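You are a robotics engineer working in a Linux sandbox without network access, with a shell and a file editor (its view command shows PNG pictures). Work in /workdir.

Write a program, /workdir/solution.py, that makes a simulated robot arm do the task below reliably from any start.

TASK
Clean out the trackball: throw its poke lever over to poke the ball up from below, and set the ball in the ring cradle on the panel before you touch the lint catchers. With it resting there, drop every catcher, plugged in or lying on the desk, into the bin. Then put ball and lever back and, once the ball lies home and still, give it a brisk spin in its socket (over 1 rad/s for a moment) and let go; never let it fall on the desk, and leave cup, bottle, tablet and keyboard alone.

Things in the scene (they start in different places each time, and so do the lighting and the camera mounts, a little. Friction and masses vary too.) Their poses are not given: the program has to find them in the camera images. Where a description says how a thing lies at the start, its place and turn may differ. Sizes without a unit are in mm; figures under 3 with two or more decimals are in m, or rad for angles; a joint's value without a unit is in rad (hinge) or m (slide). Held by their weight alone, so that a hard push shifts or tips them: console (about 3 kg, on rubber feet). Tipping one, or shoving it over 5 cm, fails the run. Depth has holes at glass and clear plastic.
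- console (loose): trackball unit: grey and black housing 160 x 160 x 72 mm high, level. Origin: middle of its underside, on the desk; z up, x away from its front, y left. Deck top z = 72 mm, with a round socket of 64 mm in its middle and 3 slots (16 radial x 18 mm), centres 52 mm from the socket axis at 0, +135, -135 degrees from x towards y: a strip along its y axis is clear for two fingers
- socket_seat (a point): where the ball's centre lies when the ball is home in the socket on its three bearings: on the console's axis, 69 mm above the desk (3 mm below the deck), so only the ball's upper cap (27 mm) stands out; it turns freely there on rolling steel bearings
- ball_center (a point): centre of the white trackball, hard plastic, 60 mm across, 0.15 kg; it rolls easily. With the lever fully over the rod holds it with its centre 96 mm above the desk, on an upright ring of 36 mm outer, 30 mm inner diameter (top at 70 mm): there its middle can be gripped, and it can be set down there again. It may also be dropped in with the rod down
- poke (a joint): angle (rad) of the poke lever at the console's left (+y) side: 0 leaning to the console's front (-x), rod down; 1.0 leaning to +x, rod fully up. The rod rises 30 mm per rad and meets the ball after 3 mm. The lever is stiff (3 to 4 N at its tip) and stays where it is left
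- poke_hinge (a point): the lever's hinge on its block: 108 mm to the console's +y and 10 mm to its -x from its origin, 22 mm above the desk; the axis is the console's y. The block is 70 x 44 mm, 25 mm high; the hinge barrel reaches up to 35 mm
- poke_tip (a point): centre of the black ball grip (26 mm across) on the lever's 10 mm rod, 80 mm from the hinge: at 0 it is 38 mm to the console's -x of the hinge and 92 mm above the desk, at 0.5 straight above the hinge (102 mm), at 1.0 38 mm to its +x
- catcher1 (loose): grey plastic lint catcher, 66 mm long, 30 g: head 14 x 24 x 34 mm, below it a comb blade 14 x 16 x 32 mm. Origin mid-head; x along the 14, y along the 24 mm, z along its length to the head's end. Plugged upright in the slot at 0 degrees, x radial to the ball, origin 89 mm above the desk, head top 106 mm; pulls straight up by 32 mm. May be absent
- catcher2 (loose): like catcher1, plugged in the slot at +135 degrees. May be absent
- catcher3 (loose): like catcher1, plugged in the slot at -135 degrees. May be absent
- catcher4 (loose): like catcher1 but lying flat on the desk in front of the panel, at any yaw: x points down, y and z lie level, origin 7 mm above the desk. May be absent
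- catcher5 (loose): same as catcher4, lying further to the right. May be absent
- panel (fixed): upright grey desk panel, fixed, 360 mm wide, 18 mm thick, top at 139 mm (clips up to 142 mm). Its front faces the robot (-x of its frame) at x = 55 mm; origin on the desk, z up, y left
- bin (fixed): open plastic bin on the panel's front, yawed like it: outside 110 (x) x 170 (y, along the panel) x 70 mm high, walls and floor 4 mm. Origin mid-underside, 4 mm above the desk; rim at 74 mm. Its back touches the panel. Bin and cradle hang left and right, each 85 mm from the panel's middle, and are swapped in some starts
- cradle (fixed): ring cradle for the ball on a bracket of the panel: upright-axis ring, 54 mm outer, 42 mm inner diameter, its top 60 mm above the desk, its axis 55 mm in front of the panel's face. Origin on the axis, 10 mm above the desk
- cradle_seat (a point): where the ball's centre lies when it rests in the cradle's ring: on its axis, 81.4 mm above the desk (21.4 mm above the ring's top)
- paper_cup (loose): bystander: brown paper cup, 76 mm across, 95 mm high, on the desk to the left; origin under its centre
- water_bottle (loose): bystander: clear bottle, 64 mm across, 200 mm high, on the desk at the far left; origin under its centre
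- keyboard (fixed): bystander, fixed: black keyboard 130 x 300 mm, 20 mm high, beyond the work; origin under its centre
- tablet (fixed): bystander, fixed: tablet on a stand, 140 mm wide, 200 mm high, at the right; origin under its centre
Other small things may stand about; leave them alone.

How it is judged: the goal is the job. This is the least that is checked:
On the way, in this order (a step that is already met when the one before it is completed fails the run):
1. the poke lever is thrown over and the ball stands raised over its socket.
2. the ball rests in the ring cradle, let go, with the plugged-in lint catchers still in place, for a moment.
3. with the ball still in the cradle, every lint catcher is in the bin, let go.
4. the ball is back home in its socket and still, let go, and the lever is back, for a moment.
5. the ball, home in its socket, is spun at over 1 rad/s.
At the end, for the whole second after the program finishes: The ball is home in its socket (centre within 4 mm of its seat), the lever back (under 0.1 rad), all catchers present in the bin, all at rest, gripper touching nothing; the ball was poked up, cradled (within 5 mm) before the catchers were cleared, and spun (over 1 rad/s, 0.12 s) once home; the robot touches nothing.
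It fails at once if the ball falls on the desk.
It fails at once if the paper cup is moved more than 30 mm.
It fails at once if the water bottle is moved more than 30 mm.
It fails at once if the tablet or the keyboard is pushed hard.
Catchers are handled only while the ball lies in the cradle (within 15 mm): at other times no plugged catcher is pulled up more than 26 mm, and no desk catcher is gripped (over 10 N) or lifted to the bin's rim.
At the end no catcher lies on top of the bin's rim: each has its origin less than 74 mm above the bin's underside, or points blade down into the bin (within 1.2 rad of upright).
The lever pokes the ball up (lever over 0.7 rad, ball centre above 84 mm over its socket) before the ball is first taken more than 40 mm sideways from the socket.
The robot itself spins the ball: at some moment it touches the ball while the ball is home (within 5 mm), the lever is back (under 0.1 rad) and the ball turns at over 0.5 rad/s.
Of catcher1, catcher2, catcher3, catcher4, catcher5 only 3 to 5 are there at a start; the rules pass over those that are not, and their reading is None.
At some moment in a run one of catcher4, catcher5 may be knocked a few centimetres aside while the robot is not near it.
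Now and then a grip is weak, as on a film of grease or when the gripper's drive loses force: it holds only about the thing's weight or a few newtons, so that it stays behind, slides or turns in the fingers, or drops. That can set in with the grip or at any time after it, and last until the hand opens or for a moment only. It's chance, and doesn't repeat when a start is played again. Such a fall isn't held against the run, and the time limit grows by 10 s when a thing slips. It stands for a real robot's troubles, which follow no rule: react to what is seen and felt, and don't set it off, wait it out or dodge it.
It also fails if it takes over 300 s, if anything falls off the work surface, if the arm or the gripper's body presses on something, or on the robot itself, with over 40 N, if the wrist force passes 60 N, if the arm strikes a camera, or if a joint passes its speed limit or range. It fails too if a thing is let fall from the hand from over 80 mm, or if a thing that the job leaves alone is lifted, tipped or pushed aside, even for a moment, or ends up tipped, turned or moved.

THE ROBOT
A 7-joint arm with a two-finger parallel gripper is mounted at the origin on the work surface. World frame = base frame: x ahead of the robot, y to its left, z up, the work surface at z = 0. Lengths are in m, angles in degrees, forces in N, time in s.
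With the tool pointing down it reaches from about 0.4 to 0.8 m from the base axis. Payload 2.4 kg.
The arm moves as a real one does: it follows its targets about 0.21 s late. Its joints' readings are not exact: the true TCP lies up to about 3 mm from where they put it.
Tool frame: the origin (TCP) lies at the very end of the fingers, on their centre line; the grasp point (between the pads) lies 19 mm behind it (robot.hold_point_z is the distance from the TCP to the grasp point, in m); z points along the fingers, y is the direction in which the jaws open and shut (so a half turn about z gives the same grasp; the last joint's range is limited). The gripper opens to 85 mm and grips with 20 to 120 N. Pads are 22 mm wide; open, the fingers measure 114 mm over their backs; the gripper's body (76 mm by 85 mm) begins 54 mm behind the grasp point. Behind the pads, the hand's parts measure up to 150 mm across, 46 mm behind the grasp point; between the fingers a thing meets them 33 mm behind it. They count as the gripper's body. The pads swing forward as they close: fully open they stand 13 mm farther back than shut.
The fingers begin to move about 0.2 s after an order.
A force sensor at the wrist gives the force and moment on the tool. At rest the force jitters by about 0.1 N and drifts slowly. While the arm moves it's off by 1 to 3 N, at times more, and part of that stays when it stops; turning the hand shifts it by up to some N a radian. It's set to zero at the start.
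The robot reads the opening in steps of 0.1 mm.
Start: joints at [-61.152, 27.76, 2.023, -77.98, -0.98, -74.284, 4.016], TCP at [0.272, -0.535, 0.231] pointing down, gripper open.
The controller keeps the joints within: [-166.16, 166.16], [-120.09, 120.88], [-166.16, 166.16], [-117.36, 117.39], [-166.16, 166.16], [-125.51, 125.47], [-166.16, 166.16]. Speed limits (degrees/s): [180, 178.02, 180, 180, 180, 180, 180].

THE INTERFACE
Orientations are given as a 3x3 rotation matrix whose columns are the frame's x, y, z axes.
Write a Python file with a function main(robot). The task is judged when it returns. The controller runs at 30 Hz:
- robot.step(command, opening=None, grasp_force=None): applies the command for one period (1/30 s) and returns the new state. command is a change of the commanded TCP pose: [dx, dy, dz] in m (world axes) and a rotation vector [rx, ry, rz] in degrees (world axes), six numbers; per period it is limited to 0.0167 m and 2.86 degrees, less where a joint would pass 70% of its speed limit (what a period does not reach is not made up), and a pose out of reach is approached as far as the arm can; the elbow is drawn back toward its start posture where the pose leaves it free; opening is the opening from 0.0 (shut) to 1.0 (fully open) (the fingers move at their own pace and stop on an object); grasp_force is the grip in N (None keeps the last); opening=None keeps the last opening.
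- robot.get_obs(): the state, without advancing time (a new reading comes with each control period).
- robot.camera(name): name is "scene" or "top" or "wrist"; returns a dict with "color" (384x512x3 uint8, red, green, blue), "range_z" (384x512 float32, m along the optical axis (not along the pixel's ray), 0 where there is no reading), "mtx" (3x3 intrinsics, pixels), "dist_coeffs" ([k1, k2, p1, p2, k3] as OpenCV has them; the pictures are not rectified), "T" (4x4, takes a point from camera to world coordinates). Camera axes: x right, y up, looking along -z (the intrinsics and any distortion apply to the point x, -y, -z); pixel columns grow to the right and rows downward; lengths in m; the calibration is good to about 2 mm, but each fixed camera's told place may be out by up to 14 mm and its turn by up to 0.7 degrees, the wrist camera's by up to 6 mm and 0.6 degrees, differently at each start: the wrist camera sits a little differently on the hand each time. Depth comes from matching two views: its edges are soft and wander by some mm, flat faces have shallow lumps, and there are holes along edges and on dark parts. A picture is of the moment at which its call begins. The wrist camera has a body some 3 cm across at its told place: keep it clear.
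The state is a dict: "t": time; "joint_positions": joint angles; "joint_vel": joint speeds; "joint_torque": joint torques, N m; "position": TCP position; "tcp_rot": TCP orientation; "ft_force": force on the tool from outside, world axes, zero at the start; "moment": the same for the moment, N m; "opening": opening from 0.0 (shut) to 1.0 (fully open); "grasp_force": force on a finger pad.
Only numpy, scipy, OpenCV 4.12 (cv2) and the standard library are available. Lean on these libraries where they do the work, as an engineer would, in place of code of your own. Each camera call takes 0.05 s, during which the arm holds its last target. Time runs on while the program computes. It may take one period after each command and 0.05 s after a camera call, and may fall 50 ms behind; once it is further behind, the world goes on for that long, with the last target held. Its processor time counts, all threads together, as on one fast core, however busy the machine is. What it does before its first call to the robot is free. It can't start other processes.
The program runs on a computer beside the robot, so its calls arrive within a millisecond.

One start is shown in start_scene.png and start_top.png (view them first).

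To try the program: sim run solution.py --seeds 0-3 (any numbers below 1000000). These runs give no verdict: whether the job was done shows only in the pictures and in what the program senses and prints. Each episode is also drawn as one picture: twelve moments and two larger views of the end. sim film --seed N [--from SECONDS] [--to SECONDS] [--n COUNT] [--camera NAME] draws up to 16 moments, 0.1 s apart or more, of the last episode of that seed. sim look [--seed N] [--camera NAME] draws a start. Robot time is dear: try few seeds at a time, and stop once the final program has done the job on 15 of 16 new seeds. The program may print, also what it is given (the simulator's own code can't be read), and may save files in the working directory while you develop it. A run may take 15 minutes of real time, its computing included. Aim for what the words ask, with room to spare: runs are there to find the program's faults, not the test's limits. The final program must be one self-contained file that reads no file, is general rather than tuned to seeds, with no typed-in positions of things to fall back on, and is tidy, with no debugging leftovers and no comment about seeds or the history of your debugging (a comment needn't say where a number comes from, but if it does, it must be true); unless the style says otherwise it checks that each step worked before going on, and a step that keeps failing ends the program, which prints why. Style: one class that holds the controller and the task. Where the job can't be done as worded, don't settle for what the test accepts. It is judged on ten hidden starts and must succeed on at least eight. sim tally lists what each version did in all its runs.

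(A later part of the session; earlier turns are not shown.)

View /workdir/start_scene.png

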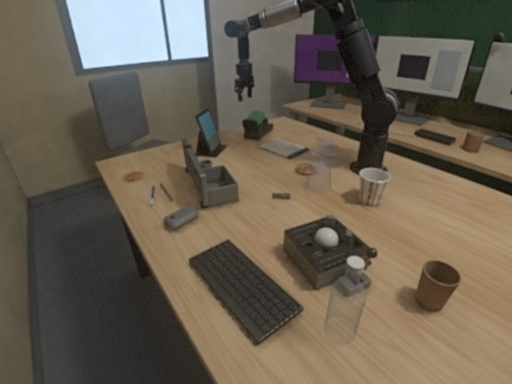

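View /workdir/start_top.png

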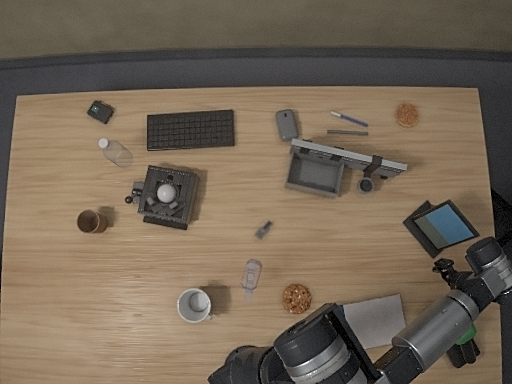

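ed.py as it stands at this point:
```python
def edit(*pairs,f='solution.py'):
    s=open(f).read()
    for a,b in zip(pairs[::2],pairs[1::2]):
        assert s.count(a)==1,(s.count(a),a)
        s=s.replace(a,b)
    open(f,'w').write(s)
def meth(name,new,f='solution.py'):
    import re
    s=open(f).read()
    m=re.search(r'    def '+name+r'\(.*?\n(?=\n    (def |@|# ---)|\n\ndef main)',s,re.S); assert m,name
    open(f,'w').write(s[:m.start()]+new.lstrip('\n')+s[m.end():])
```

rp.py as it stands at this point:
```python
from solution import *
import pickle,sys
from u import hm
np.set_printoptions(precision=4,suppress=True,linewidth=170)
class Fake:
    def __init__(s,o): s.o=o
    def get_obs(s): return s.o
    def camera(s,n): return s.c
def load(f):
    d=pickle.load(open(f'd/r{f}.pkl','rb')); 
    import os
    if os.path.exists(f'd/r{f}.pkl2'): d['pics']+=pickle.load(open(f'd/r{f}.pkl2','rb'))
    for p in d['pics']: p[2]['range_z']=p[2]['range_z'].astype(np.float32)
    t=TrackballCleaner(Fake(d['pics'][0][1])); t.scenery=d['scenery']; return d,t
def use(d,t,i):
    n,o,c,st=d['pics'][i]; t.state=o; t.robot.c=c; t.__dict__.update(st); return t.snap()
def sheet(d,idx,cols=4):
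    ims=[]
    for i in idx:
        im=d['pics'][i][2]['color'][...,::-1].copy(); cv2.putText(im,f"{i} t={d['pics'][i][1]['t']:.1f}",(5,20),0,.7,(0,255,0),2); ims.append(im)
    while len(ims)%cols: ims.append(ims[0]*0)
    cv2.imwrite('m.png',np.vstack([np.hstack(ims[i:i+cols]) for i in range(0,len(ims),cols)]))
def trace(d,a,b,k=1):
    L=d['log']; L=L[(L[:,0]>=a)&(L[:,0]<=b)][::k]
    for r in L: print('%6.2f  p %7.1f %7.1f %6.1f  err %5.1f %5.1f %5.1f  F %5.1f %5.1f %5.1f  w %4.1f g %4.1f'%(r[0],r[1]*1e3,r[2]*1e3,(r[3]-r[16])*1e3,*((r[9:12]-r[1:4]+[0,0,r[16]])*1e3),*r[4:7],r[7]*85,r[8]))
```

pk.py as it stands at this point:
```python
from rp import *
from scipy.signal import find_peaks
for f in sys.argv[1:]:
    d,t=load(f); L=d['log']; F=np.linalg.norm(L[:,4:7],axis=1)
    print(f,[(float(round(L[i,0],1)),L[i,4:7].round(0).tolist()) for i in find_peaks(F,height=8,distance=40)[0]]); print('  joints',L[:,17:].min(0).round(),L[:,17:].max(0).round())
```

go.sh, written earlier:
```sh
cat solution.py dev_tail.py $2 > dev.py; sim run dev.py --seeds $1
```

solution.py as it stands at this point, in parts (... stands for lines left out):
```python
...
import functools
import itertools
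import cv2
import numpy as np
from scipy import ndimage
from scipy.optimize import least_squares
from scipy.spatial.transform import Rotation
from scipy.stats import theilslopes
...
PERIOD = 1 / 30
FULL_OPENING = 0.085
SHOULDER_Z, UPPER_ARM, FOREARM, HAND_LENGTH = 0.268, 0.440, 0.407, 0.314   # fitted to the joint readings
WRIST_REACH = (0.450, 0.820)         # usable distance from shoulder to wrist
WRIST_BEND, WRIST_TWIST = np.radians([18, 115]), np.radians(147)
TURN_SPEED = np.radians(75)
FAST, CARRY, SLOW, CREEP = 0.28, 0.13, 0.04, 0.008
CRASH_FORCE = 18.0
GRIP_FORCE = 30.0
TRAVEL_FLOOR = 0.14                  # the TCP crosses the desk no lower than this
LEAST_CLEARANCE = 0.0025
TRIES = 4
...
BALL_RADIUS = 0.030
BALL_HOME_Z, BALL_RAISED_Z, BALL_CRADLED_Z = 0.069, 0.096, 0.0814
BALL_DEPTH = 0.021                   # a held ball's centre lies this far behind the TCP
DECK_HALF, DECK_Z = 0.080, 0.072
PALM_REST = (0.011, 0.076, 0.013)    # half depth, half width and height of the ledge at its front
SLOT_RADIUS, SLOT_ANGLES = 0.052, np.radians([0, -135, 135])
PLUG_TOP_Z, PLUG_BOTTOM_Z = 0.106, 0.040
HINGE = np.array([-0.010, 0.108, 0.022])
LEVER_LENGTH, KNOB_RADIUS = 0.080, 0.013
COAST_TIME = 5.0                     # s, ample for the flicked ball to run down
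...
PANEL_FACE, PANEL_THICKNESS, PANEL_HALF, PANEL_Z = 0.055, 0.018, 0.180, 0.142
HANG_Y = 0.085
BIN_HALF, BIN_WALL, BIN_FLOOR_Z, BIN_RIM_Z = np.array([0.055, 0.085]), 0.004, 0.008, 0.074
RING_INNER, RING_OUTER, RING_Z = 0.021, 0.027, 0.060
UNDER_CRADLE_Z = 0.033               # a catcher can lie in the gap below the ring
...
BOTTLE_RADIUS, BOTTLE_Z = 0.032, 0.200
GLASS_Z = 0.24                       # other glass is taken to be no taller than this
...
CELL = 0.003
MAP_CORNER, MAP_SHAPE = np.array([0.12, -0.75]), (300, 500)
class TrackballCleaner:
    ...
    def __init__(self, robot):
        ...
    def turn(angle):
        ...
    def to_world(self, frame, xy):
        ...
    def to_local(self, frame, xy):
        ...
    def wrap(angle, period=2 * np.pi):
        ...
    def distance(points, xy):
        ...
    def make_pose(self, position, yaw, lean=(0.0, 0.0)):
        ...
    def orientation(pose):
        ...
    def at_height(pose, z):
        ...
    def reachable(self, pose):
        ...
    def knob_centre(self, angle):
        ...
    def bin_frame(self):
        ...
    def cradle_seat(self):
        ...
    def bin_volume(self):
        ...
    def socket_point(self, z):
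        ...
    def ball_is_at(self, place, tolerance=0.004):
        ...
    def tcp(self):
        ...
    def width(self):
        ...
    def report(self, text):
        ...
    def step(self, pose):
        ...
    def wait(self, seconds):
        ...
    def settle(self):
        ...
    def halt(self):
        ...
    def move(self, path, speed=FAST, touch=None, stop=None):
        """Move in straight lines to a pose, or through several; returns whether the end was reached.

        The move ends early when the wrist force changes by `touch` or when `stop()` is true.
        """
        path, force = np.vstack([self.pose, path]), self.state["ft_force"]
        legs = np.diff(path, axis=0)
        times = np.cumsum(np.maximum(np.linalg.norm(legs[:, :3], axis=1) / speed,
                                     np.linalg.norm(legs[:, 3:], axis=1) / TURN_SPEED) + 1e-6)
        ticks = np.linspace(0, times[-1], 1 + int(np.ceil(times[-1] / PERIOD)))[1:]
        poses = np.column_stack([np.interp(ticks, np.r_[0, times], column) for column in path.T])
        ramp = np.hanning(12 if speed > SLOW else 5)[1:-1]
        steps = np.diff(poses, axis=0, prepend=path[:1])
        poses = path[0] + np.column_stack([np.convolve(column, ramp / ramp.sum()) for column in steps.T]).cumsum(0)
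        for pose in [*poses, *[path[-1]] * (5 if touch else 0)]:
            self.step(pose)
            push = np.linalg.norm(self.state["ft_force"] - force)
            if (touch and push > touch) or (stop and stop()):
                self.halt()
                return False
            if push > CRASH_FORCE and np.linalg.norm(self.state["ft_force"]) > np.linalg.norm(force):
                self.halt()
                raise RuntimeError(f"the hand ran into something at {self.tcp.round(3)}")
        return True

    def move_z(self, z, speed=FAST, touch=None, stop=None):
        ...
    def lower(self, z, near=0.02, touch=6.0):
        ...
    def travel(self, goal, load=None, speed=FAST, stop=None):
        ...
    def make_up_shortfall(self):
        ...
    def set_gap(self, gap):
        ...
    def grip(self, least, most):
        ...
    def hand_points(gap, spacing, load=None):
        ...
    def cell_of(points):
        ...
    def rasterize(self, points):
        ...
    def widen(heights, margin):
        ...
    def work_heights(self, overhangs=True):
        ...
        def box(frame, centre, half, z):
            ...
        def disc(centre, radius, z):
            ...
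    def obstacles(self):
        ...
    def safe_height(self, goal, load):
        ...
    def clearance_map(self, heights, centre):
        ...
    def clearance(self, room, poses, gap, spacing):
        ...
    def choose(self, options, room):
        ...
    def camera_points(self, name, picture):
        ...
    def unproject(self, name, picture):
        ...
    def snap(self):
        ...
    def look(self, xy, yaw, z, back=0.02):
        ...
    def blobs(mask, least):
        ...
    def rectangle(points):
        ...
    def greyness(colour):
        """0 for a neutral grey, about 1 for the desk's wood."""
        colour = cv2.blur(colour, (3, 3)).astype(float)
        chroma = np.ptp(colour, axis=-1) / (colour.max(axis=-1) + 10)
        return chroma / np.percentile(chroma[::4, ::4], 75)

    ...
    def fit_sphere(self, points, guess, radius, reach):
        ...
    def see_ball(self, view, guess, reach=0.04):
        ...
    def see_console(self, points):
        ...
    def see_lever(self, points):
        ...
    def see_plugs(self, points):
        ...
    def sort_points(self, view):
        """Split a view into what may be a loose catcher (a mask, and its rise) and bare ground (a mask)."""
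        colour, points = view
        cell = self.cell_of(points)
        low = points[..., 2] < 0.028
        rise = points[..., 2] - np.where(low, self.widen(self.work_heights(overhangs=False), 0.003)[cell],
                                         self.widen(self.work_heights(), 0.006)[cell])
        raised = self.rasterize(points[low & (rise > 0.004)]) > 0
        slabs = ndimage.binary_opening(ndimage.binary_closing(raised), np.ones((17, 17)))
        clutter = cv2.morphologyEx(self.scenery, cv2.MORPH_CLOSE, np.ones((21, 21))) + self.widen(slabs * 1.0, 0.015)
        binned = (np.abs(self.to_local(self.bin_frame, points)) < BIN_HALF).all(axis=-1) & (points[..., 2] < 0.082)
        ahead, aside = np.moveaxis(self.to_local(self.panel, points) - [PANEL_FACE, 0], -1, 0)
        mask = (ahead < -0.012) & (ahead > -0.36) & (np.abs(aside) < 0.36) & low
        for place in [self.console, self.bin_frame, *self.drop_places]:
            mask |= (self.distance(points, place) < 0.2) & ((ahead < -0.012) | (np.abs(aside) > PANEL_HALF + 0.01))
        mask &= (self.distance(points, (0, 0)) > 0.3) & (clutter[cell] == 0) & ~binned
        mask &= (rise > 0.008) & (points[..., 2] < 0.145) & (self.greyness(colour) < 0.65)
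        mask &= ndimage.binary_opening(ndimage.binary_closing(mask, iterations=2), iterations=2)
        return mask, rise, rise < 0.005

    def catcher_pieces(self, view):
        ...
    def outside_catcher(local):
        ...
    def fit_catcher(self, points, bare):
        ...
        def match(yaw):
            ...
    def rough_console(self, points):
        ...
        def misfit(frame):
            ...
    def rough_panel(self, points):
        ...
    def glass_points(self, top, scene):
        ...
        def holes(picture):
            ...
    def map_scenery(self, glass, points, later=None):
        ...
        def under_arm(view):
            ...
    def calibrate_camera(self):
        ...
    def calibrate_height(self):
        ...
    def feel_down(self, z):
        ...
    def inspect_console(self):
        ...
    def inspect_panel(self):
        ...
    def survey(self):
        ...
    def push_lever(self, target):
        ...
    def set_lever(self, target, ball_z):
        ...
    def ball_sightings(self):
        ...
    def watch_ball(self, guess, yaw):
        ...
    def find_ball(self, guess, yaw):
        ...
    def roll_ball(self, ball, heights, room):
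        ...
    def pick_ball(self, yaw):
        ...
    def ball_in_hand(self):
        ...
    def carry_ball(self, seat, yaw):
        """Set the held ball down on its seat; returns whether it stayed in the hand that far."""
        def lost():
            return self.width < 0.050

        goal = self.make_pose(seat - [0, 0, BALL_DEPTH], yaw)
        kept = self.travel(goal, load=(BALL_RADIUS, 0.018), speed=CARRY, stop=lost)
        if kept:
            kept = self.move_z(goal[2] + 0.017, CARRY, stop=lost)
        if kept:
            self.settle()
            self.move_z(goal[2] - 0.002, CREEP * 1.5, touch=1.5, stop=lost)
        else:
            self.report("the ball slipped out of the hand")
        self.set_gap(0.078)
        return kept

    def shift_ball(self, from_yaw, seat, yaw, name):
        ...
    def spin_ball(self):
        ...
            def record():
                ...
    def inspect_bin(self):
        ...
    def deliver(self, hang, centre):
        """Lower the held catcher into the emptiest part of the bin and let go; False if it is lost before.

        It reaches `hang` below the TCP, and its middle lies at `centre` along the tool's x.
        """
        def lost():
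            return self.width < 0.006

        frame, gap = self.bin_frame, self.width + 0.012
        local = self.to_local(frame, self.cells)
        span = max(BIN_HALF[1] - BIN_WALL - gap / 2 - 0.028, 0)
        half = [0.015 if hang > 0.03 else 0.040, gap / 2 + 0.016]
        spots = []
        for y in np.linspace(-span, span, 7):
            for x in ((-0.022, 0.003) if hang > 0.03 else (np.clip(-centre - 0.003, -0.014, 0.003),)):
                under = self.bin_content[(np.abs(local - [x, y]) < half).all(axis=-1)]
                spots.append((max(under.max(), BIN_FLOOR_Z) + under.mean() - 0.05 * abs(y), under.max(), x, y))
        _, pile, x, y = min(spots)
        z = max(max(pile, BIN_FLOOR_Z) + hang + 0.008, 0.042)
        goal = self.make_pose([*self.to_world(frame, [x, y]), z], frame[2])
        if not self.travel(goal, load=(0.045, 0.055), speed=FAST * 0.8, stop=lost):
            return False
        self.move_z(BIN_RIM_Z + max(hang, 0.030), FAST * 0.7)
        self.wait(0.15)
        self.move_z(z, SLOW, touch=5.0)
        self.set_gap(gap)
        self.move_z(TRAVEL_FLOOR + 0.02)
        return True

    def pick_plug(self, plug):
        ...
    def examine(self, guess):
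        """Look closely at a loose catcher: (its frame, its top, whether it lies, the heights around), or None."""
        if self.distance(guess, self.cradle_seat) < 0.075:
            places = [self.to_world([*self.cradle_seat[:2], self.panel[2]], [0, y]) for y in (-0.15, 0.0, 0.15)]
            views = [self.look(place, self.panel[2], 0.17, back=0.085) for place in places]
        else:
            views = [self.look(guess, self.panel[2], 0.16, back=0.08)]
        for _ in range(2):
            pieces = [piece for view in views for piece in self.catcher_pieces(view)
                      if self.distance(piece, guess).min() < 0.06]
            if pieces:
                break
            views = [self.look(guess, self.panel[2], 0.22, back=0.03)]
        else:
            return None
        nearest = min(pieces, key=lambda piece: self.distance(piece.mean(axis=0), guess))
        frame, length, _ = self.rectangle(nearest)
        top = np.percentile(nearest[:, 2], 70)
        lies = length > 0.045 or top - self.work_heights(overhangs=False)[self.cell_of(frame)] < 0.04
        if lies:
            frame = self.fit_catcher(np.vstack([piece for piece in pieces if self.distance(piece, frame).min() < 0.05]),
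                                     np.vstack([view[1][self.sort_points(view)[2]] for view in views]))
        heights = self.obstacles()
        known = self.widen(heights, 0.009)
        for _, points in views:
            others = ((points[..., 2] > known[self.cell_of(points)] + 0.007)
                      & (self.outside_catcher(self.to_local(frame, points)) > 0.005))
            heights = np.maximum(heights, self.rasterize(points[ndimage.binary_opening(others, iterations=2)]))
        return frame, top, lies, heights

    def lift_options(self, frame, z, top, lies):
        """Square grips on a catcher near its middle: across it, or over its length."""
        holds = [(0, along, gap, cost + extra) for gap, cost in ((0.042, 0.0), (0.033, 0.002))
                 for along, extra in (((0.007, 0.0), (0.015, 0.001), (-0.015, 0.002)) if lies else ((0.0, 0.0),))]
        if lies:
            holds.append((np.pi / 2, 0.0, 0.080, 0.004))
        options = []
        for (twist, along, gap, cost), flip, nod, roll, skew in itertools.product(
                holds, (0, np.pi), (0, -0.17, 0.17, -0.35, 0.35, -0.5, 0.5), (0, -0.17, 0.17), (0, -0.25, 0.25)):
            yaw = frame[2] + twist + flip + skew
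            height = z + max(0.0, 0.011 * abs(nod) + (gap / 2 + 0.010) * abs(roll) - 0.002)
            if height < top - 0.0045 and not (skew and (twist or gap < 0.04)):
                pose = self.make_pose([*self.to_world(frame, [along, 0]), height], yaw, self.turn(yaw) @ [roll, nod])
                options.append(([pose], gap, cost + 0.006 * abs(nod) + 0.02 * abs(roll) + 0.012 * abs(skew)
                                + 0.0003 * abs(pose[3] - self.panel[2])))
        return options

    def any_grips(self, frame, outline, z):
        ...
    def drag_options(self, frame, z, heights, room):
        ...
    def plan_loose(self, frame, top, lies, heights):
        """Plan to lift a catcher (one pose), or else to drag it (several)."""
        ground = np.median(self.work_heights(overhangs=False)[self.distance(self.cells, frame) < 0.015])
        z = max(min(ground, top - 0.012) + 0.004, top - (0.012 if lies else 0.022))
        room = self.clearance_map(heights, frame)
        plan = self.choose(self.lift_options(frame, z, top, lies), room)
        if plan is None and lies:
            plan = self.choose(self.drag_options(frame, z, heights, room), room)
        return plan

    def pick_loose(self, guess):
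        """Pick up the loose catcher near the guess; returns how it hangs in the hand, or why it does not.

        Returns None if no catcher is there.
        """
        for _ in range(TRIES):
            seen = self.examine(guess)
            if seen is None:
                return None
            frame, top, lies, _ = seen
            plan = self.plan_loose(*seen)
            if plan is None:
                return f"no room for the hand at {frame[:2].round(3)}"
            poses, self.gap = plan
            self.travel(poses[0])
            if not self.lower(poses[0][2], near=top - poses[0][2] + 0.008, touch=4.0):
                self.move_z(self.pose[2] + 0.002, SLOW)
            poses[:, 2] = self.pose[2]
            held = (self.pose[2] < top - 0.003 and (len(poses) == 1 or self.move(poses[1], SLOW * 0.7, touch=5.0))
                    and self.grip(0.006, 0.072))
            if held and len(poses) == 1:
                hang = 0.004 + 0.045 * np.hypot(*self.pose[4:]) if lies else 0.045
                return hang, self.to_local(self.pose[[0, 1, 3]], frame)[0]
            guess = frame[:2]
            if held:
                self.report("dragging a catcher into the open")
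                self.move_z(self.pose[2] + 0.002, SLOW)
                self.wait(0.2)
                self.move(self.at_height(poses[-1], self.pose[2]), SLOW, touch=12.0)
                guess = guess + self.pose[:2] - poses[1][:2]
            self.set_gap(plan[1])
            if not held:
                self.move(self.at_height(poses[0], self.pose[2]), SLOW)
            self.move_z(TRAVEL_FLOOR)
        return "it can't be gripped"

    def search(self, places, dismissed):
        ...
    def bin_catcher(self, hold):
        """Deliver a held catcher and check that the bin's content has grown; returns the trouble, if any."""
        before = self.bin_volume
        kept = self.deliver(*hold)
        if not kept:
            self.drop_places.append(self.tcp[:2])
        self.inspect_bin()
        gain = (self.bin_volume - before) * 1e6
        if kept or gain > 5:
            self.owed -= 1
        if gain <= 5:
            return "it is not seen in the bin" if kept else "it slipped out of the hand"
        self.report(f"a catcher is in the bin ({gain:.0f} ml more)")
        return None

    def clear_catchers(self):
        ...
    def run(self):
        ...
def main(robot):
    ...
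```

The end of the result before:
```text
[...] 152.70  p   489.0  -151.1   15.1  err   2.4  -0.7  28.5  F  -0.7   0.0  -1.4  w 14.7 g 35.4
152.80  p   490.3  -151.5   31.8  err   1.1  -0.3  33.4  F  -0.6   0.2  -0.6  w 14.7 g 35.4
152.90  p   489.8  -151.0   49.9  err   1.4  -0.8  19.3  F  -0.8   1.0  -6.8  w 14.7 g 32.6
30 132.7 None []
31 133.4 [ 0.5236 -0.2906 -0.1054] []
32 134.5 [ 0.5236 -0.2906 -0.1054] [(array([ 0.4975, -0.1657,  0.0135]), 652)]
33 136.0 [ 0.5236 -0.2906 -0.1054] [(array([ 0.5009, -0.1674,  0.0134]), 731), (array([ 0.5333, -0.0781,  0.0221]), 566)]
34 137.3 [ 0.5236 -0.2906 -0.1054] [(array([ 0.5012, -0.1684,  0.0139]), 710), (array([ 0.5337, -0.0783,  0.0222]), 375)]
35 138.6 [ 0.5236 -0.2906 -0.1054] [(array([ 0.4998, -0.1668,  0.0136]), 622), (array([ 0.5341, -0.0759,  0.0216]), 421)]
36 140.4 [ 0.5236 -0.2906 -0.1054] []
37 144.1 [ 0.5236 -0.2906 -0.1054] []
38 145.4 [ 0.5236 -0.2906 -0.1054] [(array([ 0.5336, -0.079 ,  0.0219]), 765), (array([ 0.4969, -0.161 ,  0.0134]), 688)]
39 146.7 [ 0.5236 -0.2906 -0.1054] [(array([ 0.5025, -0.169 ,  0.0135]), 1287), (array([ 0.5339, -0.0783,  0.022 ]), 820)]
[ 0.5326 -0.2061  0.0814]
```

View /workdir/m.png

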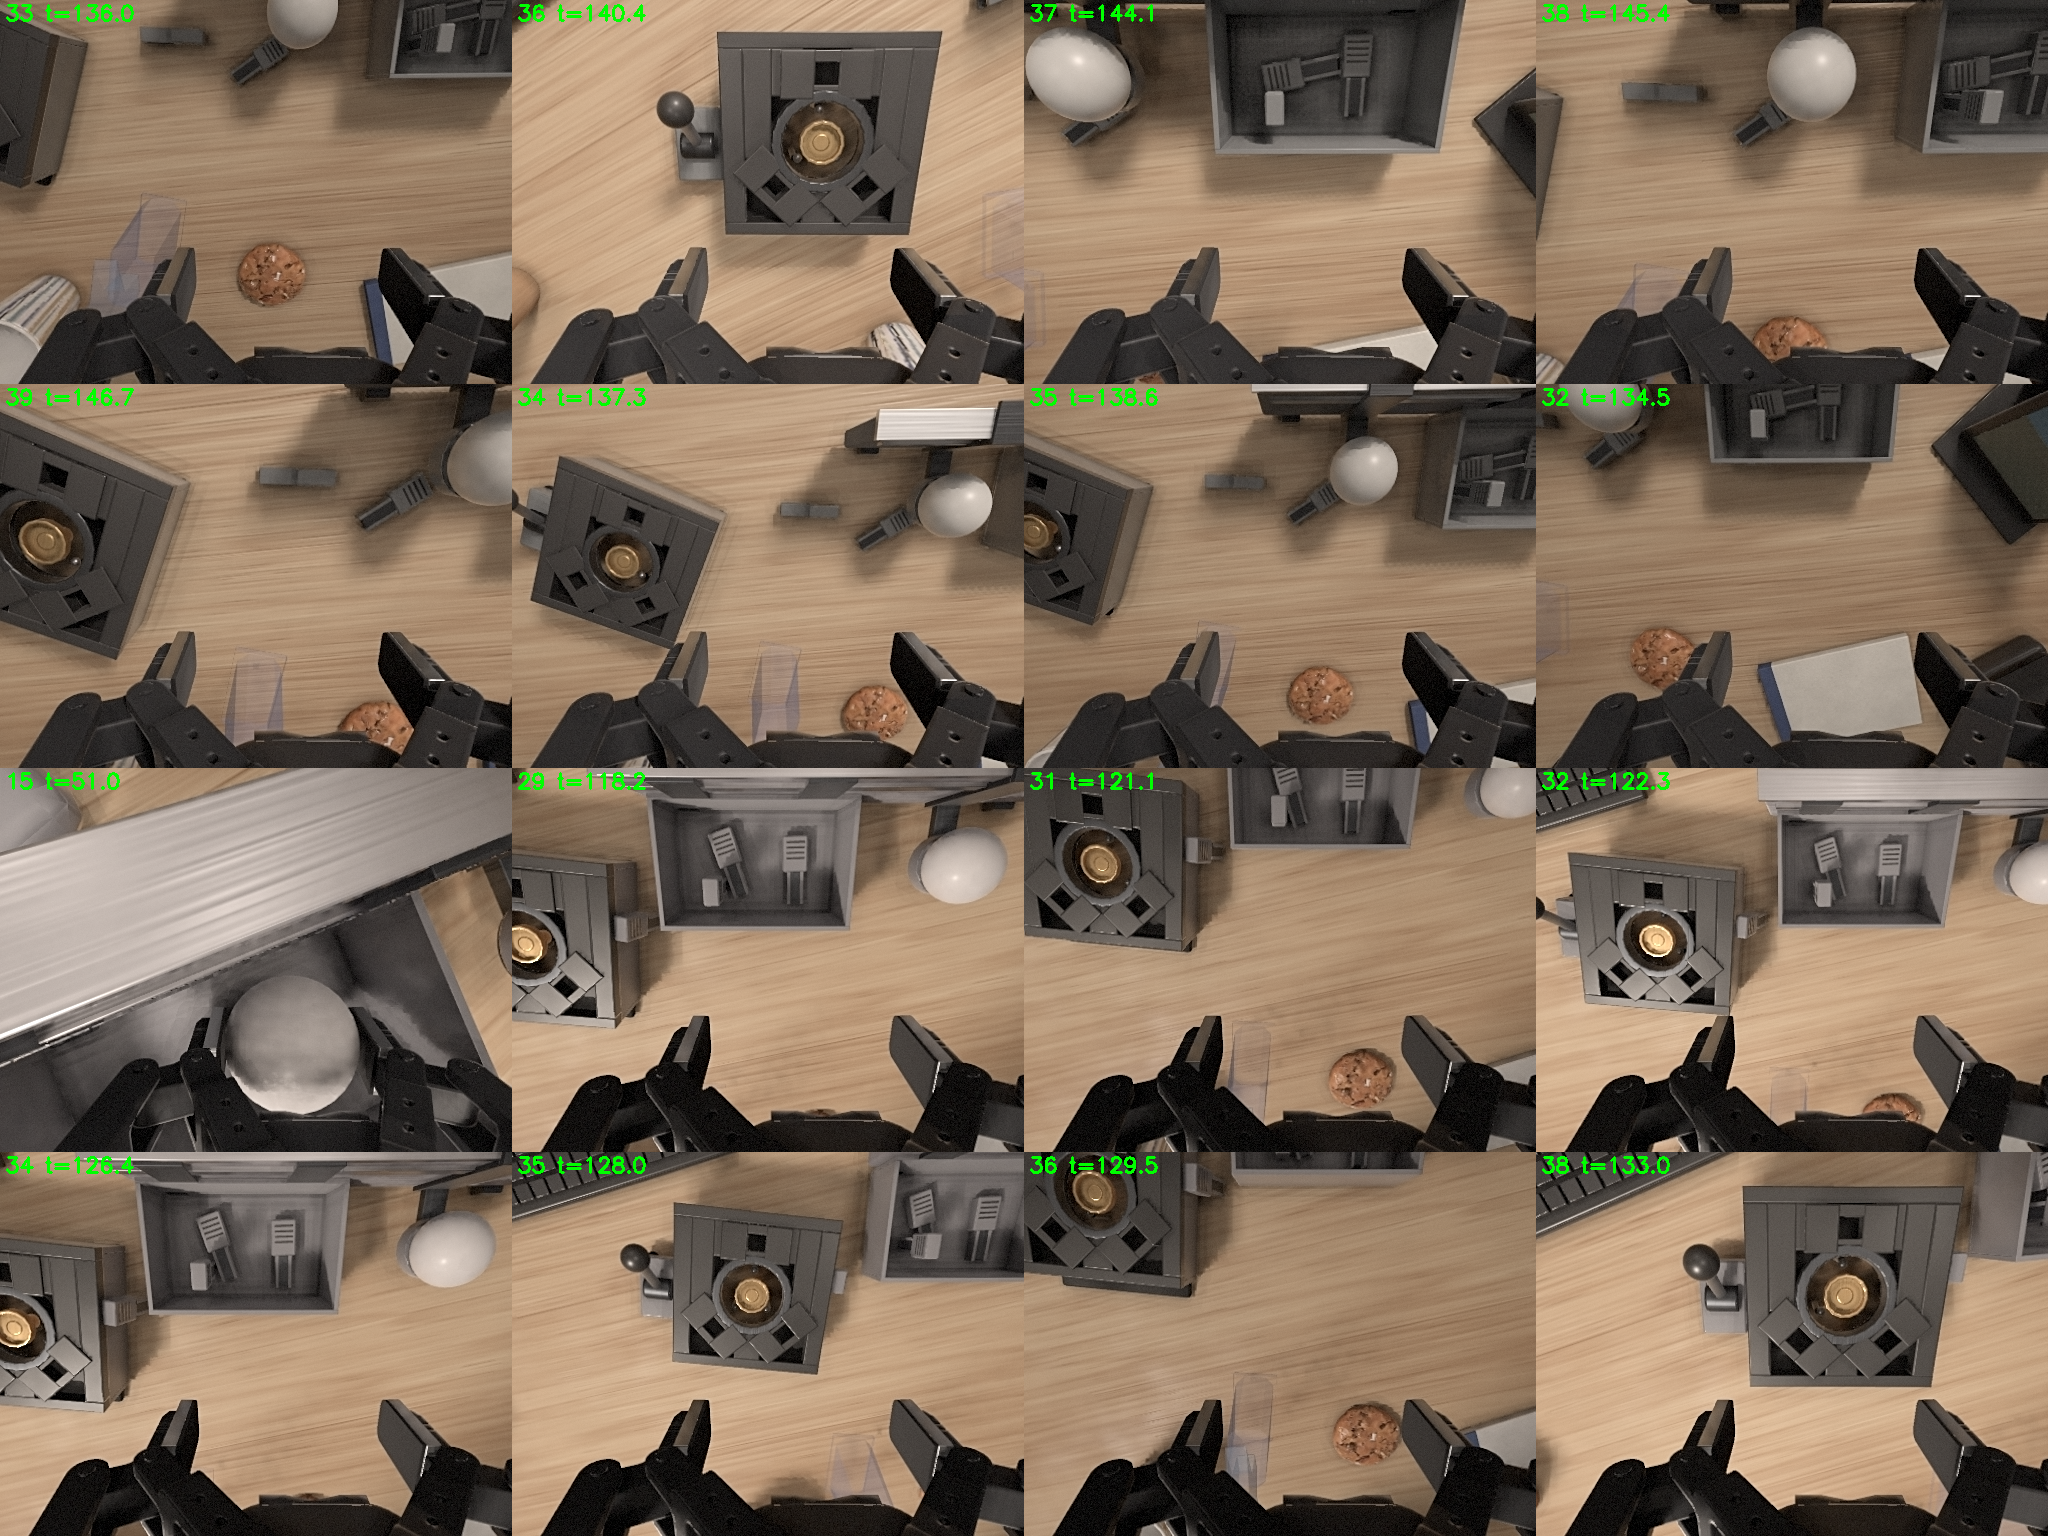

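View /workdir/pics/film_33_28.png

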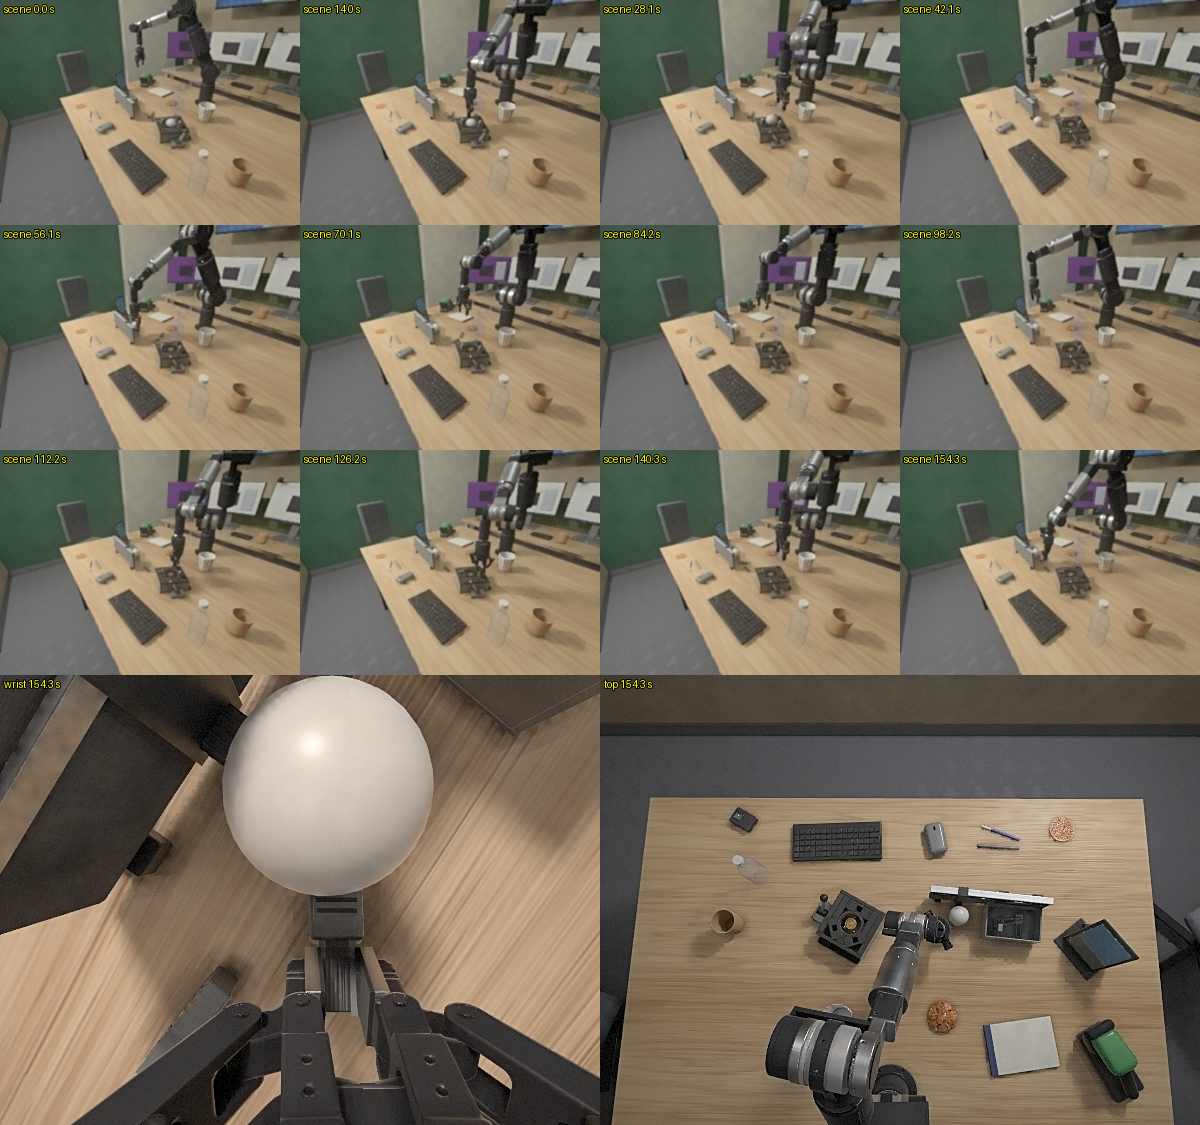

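```bash
cd /workdir; cat > e17.py <<'E'
from ed import *
edit('chroma / np.percentile(chroma[::4, ::4], 75)','chroma / max(np.percentile(chroma[::4, ::4], 75), 0.3)',
'''        rise = points[..., 2] - np.where(low, self.widen(self.work_heights(overhangs=False), 0.003)[cell],
                                         self.widen(self.work_heights(), 0.006)[cell])
''','''        walls, everything = self.work_heights(overhangs=False), self.widen(self.work_heights(), 0.006)[cell]
        by_wall = (points[..., 2] < DECK_Z - 0.004) & (np.abs(everything - DECK_Z) < 0.003)
        by_wall &= self.distance(points, self.cradle_seat) > BALL_RADIUS + 0.012
        rise = points[..., 2] - np.select([low, by_wall], [self.widen(walls, 0.003)[cell], walls[cell]], everything)
''',
'top = np.percentile(nearest[:, 2], 70)','top = np.median(nearest[:, 2])',
'top - (0.012 if lies else 0.022)','top - (0.015 if lies else 0.022)',
'''        holds = [(0, along, gap, cost + extra) for gap, cost in ((0.042, 0.0), (0.033, 0.002))
                 for along, extra in (((0.007, 0.0), (0.015, 0.001), (-0.015, 0.002)) if lies else ((0.0, 0.0),))]
        if lies:
            holds.append((np.pi / 2, 0.0, 0.080, 0.004))
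''','''        if lies:
            holds = [(0, along, gap, cost + extra) for gap, cost in ((0.042, 0.0), (0.033, 0.002))
                     for along, extra in ((0.007, 0.0), (0.015, 0.001), (-0.015, 0.002))]
            holds.append((np.pi / 2, 0.0, 0.080, 0.004))
        else:
            holds = [(twist, along, 0.042, 0.2 * abs(along)) for twist in (0, np.pi / 2) for along in (0, -0.008, 0.008)]
''',
'''                pose = self.make_pose([*self.to_world(frame, [along, 0]), height], yaw, self.turn(yaw) @ [roll, nod])
''','''                place = self.to_world(frame + [0, 0, twist], [along, 0])
                pose = self.make_pose([*place, height], yaw, self.turn(yaw) @ [roll, nod])
''',
'''"""Square grips on a catcher near its middle: across it, or over its length."""''','''"""Square grips near the middle of a catcher, across it or over its length."""''',
'''        plan = self.choose(self.lift_options(frame, z, top, lies), room)
''','''        overhead = self.cells[self.work_heights() > np.maximum(self.work_heights(overhangs=False), top + 0.012)]
        roofed = lies and self.outside_catcher(self.to_local(frame, overhead)).min() < 0.005
        plan = None if roofed else self.choose(self.lift_options(frame, z, top, lies), room)
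''',
'''                hang = 0.004 + 0.045 * np.hypot(*self.pose[4:]) if lies else 0.045
                return hang, self.to_local(self.pose[[0, 1, 3]], frame)[0]
''','''                hang = 0.004 + 0.045 * np.hypot(*self.pose[4:]) if lies else 0.045
                return hang, self.to_local(self.pose[[0, 1, 3]], frame)[0]
''')
s=open('solution.py').read()
edit('''        overhead = self.cells[self.work_heights() > np.maximum(self.work_heights(overhangs=False), top + 0.012)]
        roofed = lies and self.outside_catcher(self.to_local(frame, overhead)).min() < 0.005
''','''        overhead = self.cells[self.work_heights() > np.maximum(self.work_heights(overhangs=False), top + 0.012)]
        roofed = lies and (self.outside_catcher(self.to_local(frame, overhead)) < 0.005).any()
''',
'''            holds = [(twist, along, 0.042, 0.2 * abs(along)) for twist in (0, np.pi / 2) for along in (0, -0.008, 0.008)]
''','''            holds = [(twist, along, 0.042, 0.2 * abs(along))
                     for twist in (0, np.pi / 2) for along in (0, -0.008, 0.008)]
''')
E
python3 e17.py; awk 'length>120' solution.py; OMP_NUM_THREADS=1 python3 mc.py | head -1; cat > chk.py <<'E'
from rp import *
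for f in sys.argv[1:]:
  d,t=load(f); print(f)
  for i,p in enumerate(d['pics']):
    if p[0]=='wrist' and p[1]['t']>45 and p[1]['opening']>.95 and p[3]['ball'] is not None and np.linalg.norm(p[3]['ball'][:2]-p[3]['console'][:2])>.1:
        ps=t.catcher_pieces(use(d,t,i))
        if ps: print('  ',i,[(q.mean(0).round(3).tolist(),len(q)) for q in ps])
E
OMP_NUM_THREADS=1 python3 chk.py 64109 94771 97212 10855;  python3 -c "
from rp import *
d,t=load(64109)
for i,p in enumerate(d['pics']):
    if p[0]=='wrist' and .6<p[1]['opening']<.75:
        n,o,c,st=p; t.state=o; t.robot.c=c; t.__dict__.update(st); print(round(o['t'],1),t.ball_in_hand())
t.look=lambda *a,**k: use(d,t,32); use(d,t,32); s=t.examine(t.catcher_pieces(t.look())[0].mean(0)); print(s[:3],t.plan_loose(*s))
"
```

```text
Counter({('lift',): 731, ('drag', 'lift'): 54, ('FAIL',): 10, ('drag', 'drag', 'lift'): 5}) 1.5538875780000012 0.18105087999999991
64109
   19 [([0.465, -0.325, 0.014], 728), ([0.436, 0.047, 0.013], 478)]
   20 [([0.464, -0.326, 0.014], 709)]
   21 [([0.464, -0.324, 0.013], 726), ([0.438, 0.047, 0.014], 610)]
   22 [([0.441, 0.05, 0.014], 705)]
   23 [([0.465, -0.326, 0.014], 1403)]
   24 [([0.437, 0.047, 0.013], 465)]
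   25 [([0.44, 0.049, 0.014], 993)]
   27 [([0.582, -0.033, 0.065], 271)]
   28 [([0.582, -0.033, 0.065], 262)]
   29 [([0.582, -0.033, 0.065], 264)]
   31 [([0.582, -0.033, 0.065], 208)]
   32 [([0.583, -0.034, 0.065], 203)]
   33 [([0.583, -0.032, 0.065], 246)]
   34 [([0.582, -0.033, 0.065], 251)]
   35 [([0.582, -0.032, 0.066], 151)]
   36 [([0.582, -0.033, 0.066], 290)]
   37 [([0.582, -0.033, 0.065], 202)]
   38 [([0.583, -0.032, 0.065], 251)]
94771
   14 [([0.492, -0.181, 0.014], 248)]
   16 [([0.504, -0.227, 0.013], 211)]
   18 [([0.494, -0.182, 0.014], 563)]
   19 [([0.479, -0.134, 0.014], 838)]
   20 [([0.482, -0.142, 0.014], 1184)]
   21 [([0.483, -0.141, 0.014], 1279)]
97212
   12 [([0.448, -0.156, 0.014], 887), ([0.487, -0.269, 0.013], 411)]
   13 [([0.448, -0.157, 0.013], 842), ([0.488, -0.267, 0.013], 505)]
   14 [([0.447, -0.154, 0.014], 784), ([0.482, -0.281, 0.013], 128)]
   16 [([0.447, -0.155, 0.014], 1077)]
   17 [([0.487, -0.27, 0.013], 440)]
   18 [([0.488, -0.267, 0.013], 599)]
   21 [([0.439, -0.238, 0.014], 1500)]
10855
   11 [([0.406, -0.17, 0.014], 758)]
   12 [([0.403, -0.169, 0.014], 673)]
   13 [([0.406, -0.169, 0.013], 811)]
   15 [([0.403, -0.17, 0.014], 1014)]
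32.3 [0.0025 0.0008 0.0148]
33.0 [0.0024 0.0007 0.0148]
51.0 [-0.0009  0.0058  0.0131]
51.7 [-0.0008  0.0059  0.0131]
(array([ 0.5829, -0.0328,  2.6907]), np.float64(0.06545135889803394), np.False_) (array([[ 0.5795, -0.04  ,  0.0506,  1.1199,  0.3891,  0.0005]]), 0.042)
```

```bash
cd /workdir; sh go.sh 51,28 x2.py | grep -v 'plan (7'
```

```text
seed 51: ran (177.47 s, 16.1 s of it while the program computed)
  peaks (forces smoothed over 0.04 s; joint_speed as a share of its limit): {'wrist_N': 25.24, 'joint_speed': 0.47}
  printed:
    [  16.9 s] console [ 0.59   0.057 -0.336], panel [ 0.587 -0.249 -0.236], 2 plugged in
    [  28.4 s] lever at 0.99, ball at 95 mm
    [  28.4 s]    plan (1, [0.59, 0.057, 0.074, -0.333, 0.0, 0.0], 0.078)
    [  35.5 s] INJECT drop ball at [ 0.58  -0.113  0.14 ]
    [  36.0 s] the ball slipped out of the hand
    [  39.4 s]    plan None
    [  39.4 s]    plan (3, [0.619, -0.213, 0.067, -0.262, 0.0, 0.0], 0.0)
    [  39.4 s] rolling the ball into the open
    [  46.4 s]    plan (1, [0.616, -0.2, 0.018, -0.595, -0.381, -0.22], 0.078)
    [  60.6 s] the ball rests in the cradle
    [  69.8 s]    plan (1, [0.467, -0.325, 0.004, 0.332, 0.0, 0.0], 0.042)
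    [  82.6 s] a catcher is in the bin (18 ml more)
    [  84.4 s]    plan (1, [0.442, 0.049, 0.007, 0.227, 0.166, 0.038], 0.042)
    [  92.0 s] trouble with a catcher: it slipped out of the hand
    [  92.0 s]    plan (1, [0.543, 0.035, 0.082, -1.128, 0.0, 0.0], 0.03)
    [  98.8 s] INJECT drop plug at [ 0.556 -0.004  0.177]
    [ 100.7 s] trouble with a catcher: it slipped out of the hand
    [ 100.7 s]    plan (1, [0.567, 0.104, 0.082, 0.443, 0.0, 0.0], 0.03)
    [ 108.0 s] INJECT drop plug at [ 0.592 -0.095  0.144]
    [ 112.6 s] a catcher is in the bin (16 ml more)
    [ 123.5 s]    plan (1, [0.44, 0.051, 0.004, 0.192, -0.032, 0.167], 0.042)
    [ 136.6 s] a catcher is in the bin (12 ml more)
    [ 138.0 s]    plan None
    [ 138.0 s]    plan None
    [ 138.0 s] trouble with a catcher: no room for the hand at [ 0.623 -0.051]
    [ 150.4 s]    plan None
    [ 150.4 s]    plan None
    [ 150.4 s] trouble with a catcher: no room for the hand at [ 0.623 -0.051]
    [ 162.7 s]    plan None
    [ 162.7 s]    plan None
    [ 162.7 s] trouble with a catcher: no room for the hand at [ 0.622 -0.051]
    [ 174.9 s]    plan None
    [ 174.9 s]    plan None
    [ 174.9 s] stopped: a catcher can't be brought into the bin: no room for the hand at [ 0.623 -0.051]
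    d/r64109.pkl height_error -0.0003 mount [-0.001  -0.0012] top [-0.0007 -0.0116]
seed 28: ran (223.29 s, 11.01 s of it while the program computed)
  peaks (forces smoothed over 0.04 s; joint_speed as a share of its limit): {'wrist_N': 19.24, 'joint_speed': 0.52}
  printed:
    [  17.2 s] console [ 0.507  0.128 -0.506], panel [ 0.524 -0.291 -0.106], 3 plugged in
    [  28.4 s] lever at 0.99, ball at 95 mm
    [  28.4 s]    plan (1, [0.507, 0.128, 0.074, -0.505, 0.0, 0.0], 0.078)
    [  35.6 s] INJECT drop ball at [ 0.52  -0.045  0.141]
    [  36.1 s] the ball slipped out of the hand
    [  38.1 s] the ball is lost: searching
    [  45.5 s]    plan (1, [0.609, -0.069, 0.009, -0.767, -0.191, 0.11], 0.078)
    [  59.8 s] the ball rests in the cradle
    [  68.9 s]    plan (1, [0.464, -0.076, 0.004, 0.052, 0.0, 0.0], 0.042)
    [  82.1 s] a catcher is in the bin (18 ml more)
    [  83.9 s]    plan (1, [0.366, -0.113, 0.006, -0.873, 0.268, 0.225], 0.08)
    [  97.8 s] a catcher is in the bin (16 ml more)
    [  97.8 s]    plan (1, [0.552, 0.102, 0.082, 1.064, 0.0, 0.0], 0.03)
    [ 105.2 s] INJECT drop plug at [0.548 0.066 0.212]
    [ 107.9 s] trouble with a catcher: it slipped out of the hand
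    [ 107.9 s]    plan (1, [0.457, 0.113, 0.082, -1.292, 0.0, 0.0], 0.03)
    [ 116.4 s] INJECT drop plug at [ 0.472 -0.089  0.183]
    [ 118.4 s] trouble with a catcher: it slipped out of the hand
    [ 118.4 s]    plan (1, [0.492, 0.178, 0.082, 0.279, 0.0, 0.0], 0.03)
    [ 133.3 s] a catcher is in the bin (13 ml more)
    [ 148.0 s]    plan (1, [0.467, -0.249, 0.007, 1.326, -0.041, -0.165], 0.042)
    [ 160.4 s] a catcher is in the bin (13 ml more)
    [ 162.2 s]    plan (1, [0.526, -0.085, 0.007, 0.855, 0.0, 0.0], 0.042)
    [ 175.9 s] a catcher is in the bin (13 ml more)
    [ 184.6 s]    plan (1, [0.532, -0.206, 0.06, -0.106, 0.0, 0.0], 0.078)
    [ 198.4 s] the ball rests on the rod
    [ 209.4 s] lever at 0.00, ball at 69 mm
    [ 215.8 s] ball spun: 0.27 s over 1.3 rad/s, at most 2.7 rad/s
    [ 222.0 s] done
    d/r77936.pkl height_error -0.0003 mount [-0.002  -0.0031] top [ 0.0072 -0.015 ]
seed 28 drawn, picture: /workdir/pics/film_35_28.png
seed 51 drawn, picture: /workdir/pics/film_35_51.png
2 run
```

```bash
cd /workdir; python3 pk.py 64109 77936; python3 -c "
from rp import *
d,t=load(64109); trace(d,88.2,90,2)"
```

```text
64109 [(44.3, [0.0, 0.0, 9.0]), (74.3, [1.0, 2.0, 14.0]), (88.9, [-0.0, -1.0, 13.0]), (110.3, [-0.0, 3.0, 29.0]), (128.1, [1.0, 2.0, 13.0])]
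  joints [ -61.    4.  -19. -113.  -19.  -78.  -64.] [ 25.  45.  24. -71.  15. -26. 128.]
77936 [(50.2, [-1.0, 1.0, 10.0]), (73.4, [-0.0, 2.0, 15.0]), (88.9, [3.0, -2.0, 19.0]), (153.9, [-3.0, 3.0, 10.0])]
  joints [ -61.    3.  -18. -114.  -12.  -92. -106.] [ 36.  58.  20. -37.  14. -28. 147.]
 88.21  p   442.0    49.0   16.0  err  -0.3   0.4  -5.1  F   0.6   0.3  -0.1  w 42.0 g  0.0
 88.28  p   441.9    49.0   14.1  err  -0.2   0.4  -5.1  F   0.4   0.2  -0.0  w 42.0 g  0.0
 88.34  p   441.9    49.0   12.3  err  -0.2   0.4  -4.8  F   0.4   0.4  -0.0  w 42.0 g  0.0
 88.41  p   441.8    49.0   10.6  err  -0.1   0.4  -3.3  F   0.3   0.2  -0.1  w 42.0 g  0.0
 88.47  p   441.7    49.0    9.3  err  -0.0   0.4  -2.0  F   0.4   0.1  -0.3  w 42.0 g  0.0
 88.54  p   441.7    49.0    8.5  err   0.0   0.4  -1.3  F   0.4   0.0  -0.1  w 42.0 g  0.0
 88.61  p   441.7    49.0    8.2  err  -0.1   0.4  -0.9  F   0.4   0.2   0.0  w 42.0 g  0.0
 88.67  p   441.8    49.1    8.0  err  -0.1   0.4  -0.7  F   0.3   0.2   0.1  w 42.0 g  0.0
 88.74  p   441.9    49.1    7.9  err  -0.2   0.3  -0.6  F   0.3   0.2  -0.1  w 38.5 g  0.0
 88.81  p   441.9    49.1    7.8  err  -0.2   0.3  -0.6  F   0.4   0.2   0.1  w 28.8 g  0.0
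 88.88  p   442.0    49.1    7.9  err  -0.3   0.3  -0.6  F  -0.4  -1.2  12.6  w 23.0 g 29.5
 88.94  p   442.0    49.1    7.9  err  -0.3   0.3  -0.6  F  -0.1  -0.8  11.2  w 23.0 g 29.3
 89.01  p   442.0    49.1    7.9  err  -0.3   0.3  -0.6  F  -0.3  -0.8  11.2  w 23.0 g 29.3
 89.08  p   442.0    49.1    7.8  err  -0.3   0.3  -0.5  F   0.2  -0.4   2.4  w 22.8 g 28.4
 89.14  p   441.9    49.2    7.8  err  -0.3   0.2  -0.4  F   0.6   0.2   0.2  w 23.7 g  5.0
 89.21  p   441.9    49.2    7.7  err  -0.2   0.2   1.4  F   0.4  -0.0   0.5  w 23.7 g  3.9
 89.28  p   441.7    49.3    7.9  err  -0.0   0.2   7.3  F   0.8  -0.1  -0.6  w 23.8 g  3.6
 89.34  p   440.3    49.5    9.8  err   1.4  -0.1  16.4  F   1.0   0.2  -1.4  w 23.8 g  3.4
 89.41  p   439.2    49.5   15.1  err   2.5  -0.1  25.1  F  -0.1   0.1  -1.8  w 23.8 g  2.8
 89.47  p   439.8    49.2   24.4  err   1.9   0.2  30.5  F   0.5   0.1  -0.7  w 20.1 g  0.0
 89.54  p   440.7    49.3   36.1  err   1.0   0.1  33.4  F   0.0  -0.4  -0.5  w  9.3 g  0.0
 89.61  p   441.2    49.4   49.0  err   0.5   0.0  35.2  F   0.5   0.3  -0.0  w  0.4 g  0.0
 89.67  p   442.5    49.5   60.6  err  -1.1  -0.1   2.7  F   0.4   0.4   1.5  w  0.0 g  0.0
 89.74  p   443.9    49.4   64.1  err  -2.9  -0.1 -21.7  F  -0.2   0.3   1.5  w  0.0 g  0.0
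 89.81  p   444.2    49.0   59.7  err  -3.2   0.3 -16.6  F   0.8   0.5   0.1  w  0.0 g  0.0
 89.88  p   442.2    48.9   53.1  err  -1.2   0.4  -5.6  F   0.5  -0.0  -0.5  w  0.0 g  0.0
 89.94  p   440.2    48.9   49.6  err   0.8   0.4   8.3  F  -0.3   0.2  -1.0  w  3.5 g  0.0
```

```bash
cd /workdir; cat > e18.py <<'E'
from ed import *
edit('''            if (touch and push > touch) or (stop and stop()):
                self.halt()
                return False
''','''            if stop and stop():
                return False
            if touch and push > touch:
                self.halt()
                return False
''',
'''        self.move_z(BIN_RIM_Z + max(hang, 0.030), FAST * 0.7)
        self.wait(0.15)
        self.move_z(z, SLOW, touch=5.0)
        self.set_gap(gap)
        self.move_z(TRAVEL_FLOOR + 0.02)
        return True
''','''        if self.move_z(BIN_RIM_Z + max(hang, 0.030), FAST * 0.7, stop=lost):
            self.wait(0.15)
            self.move_z(z, SLOW, touch=5.0, stop=lost)
        kept = not lost()
        self.set_gap(gap)
        self.move_z(TRAVEL_FLOOR + 0.02)
        return kept
''',
'''        if not kept:
            self.drop_places.append(self.tcp[:2])
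''','''        if not kept:
            self.drop_places.append(self.tcp[:2])
            self.settle()
''',
'''            self.report("the ball slipped out of the hand")
''','''            self.report("the ball slipped out of the hand")
            self.settle()
''')
E
python3 e18.py; python3 -m pyflakes solution.py 2>/dev/null; sim run solution.py --seeds 1000-1003
```

```text
seed 1000: ran (172.63 s, 6.6 s of it while the program computed)
  peaks (forces smoothed over 0.04 s; joint_speed as a share of its limit): {'wrist_N': 14.99, 'joint_speed': 0.42}
  printed:
    [  17.7 s] console [ 0.518  0.237 -0.246], panel [ 0.574 -0.258 -0.141], 3 plugged in
    [  29.3 s] lever at 1.00, ball at 95 mm
    [  43.7 s] the ball rests in the cradle
    [  65.9 s] a catcher is in the bin (19 ml more)
    [  79.6 s] a catcher is in the bin (16 ml more)
    [  95.0 s] a catcher is in the bin (15 ml more)
    [ 109.6 s] a catcher is in the bin (24 ml more)
    [ 125.0 s] a catcher is in the bin (10 ml more)
    [ 148.0 s] the ball rests on the rod
    [ 158.8 s] lever at 0.01, ball at 68 mm
    [ 165.2 s] ball spun: 0.27 s over 1.3 rad/s, at most 2.6 rad/s
    [ 171.3 s] done
seed 1001: ran (140.33 s, 4.98 s of it while the program computed)
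  peaks (forces smoothed over 0.04 s; joint_speed as a share of its limit): {'wrist_N': 11.53, 'joint_speed': 0.42}
  printed:
    [  17.4 s] console [0.506 0.245 0.553], panel [ 0.559 -0.148 -0.218], 2 plugged in
    [  29.0 s] lever at 0.98, ball at 95 mm
    [  43.9 s] the ball rests in the cradle
    [  66.1 s] a catcher is in the bin (18 ml more)
    [  79.4 s] a catcher is in the bin (17 ml more)
    [  92.0 s] a catcher is in the bin (14 ml more)
    [ 115.6 s] the ball rests on the rod
    [ 126.4 s] lever at 0.01, ball at 69 mm
    [ 132.9 s] ball spun: 0.23 s over 1.3 rad/s, at most 2.8 rad/s
    [ 139.0 s] done
seed 1002: ran (159.92 s, 5.97 s of it while the program computed)
  peaks (forces smoothed over 0.04 s; joint_speed as a share of its limit): {'wrist_N': 16.3, 'joint_speed': 0.41}
  printed:
    [  17.4 s] console [0.558 0.261 0.49 ], panel [ 0.558 -0.3   -0.256], 2 plugged in
    [  29.2 s] lever at 0.99, ball at 95 mm
    [  43.9 s] the ball rests in the cradle
    [  66.5 s] a catcher is in the bin (17 ml more)
    [  80.7 s] a catcher is in the bin (19 ml more)
    [  95.8 s] a catcher is in the bin (17 ml more)
    [ 111.2 s] a catcher is in the bin (18 ml more)
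    [ 135.3 s] the ball rests on the rod
    [ 146.2 s] lever at 0.00, ball at 68 mm
    [ 152.5 s] ball spun: 0.27 s over 1.3 rad/s, at most 2.8 rad/s
    [ 158.6 s] done
seed 1003: ran (167.26 s, 6.46 s of it while the program computed)
  peaks (forces smoothed over 0.04 s; joint_speed as a share of its limit): {'wrist_N': 19.68, 'joint_speed': 0.45}
  printed:
    [  16.4 s] console [0.539 0.143 0.091], panel [ 0.588 -0.23  -0.044], 3 plugged in
    [  27.4 s] lever at 0.99, ball at 94 mm
    [  40.8 s] the ball rests in the cradle
    [  62.5 s] a catcher is in the bin (18 ml more)
    [  79.0 s] a catcher is in the bin (18 ml more)
    [  93.5 s] a catcher is in the bin (15 ml more)
    [ 107.0 s] a catcher is in the bin (18 ml more)
    [ 121.3 s] a catcher is in the bin (14 ml more)
    [ 142.8 s] the ball rests on the rod
    [ 153.5 s] lever at 0.01, ball at 68 mm
    [ 159.9 s] ball spun: 0.27 s over 1.3 rad/s, at most 2.6 rad/s
    [ 166.0 s] done
seed 1000 drawn, picture: /workdir/pics/film_39_1000.png
seed 1001 drawn, picture: /workdir/pics/film_39_1001.png
seed 1002 drawn, picture: /workdir/pics/film_39_1002.png
seed 1003 drawn, picture: /workdir/pics/film_39_1003.png
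4 run
```

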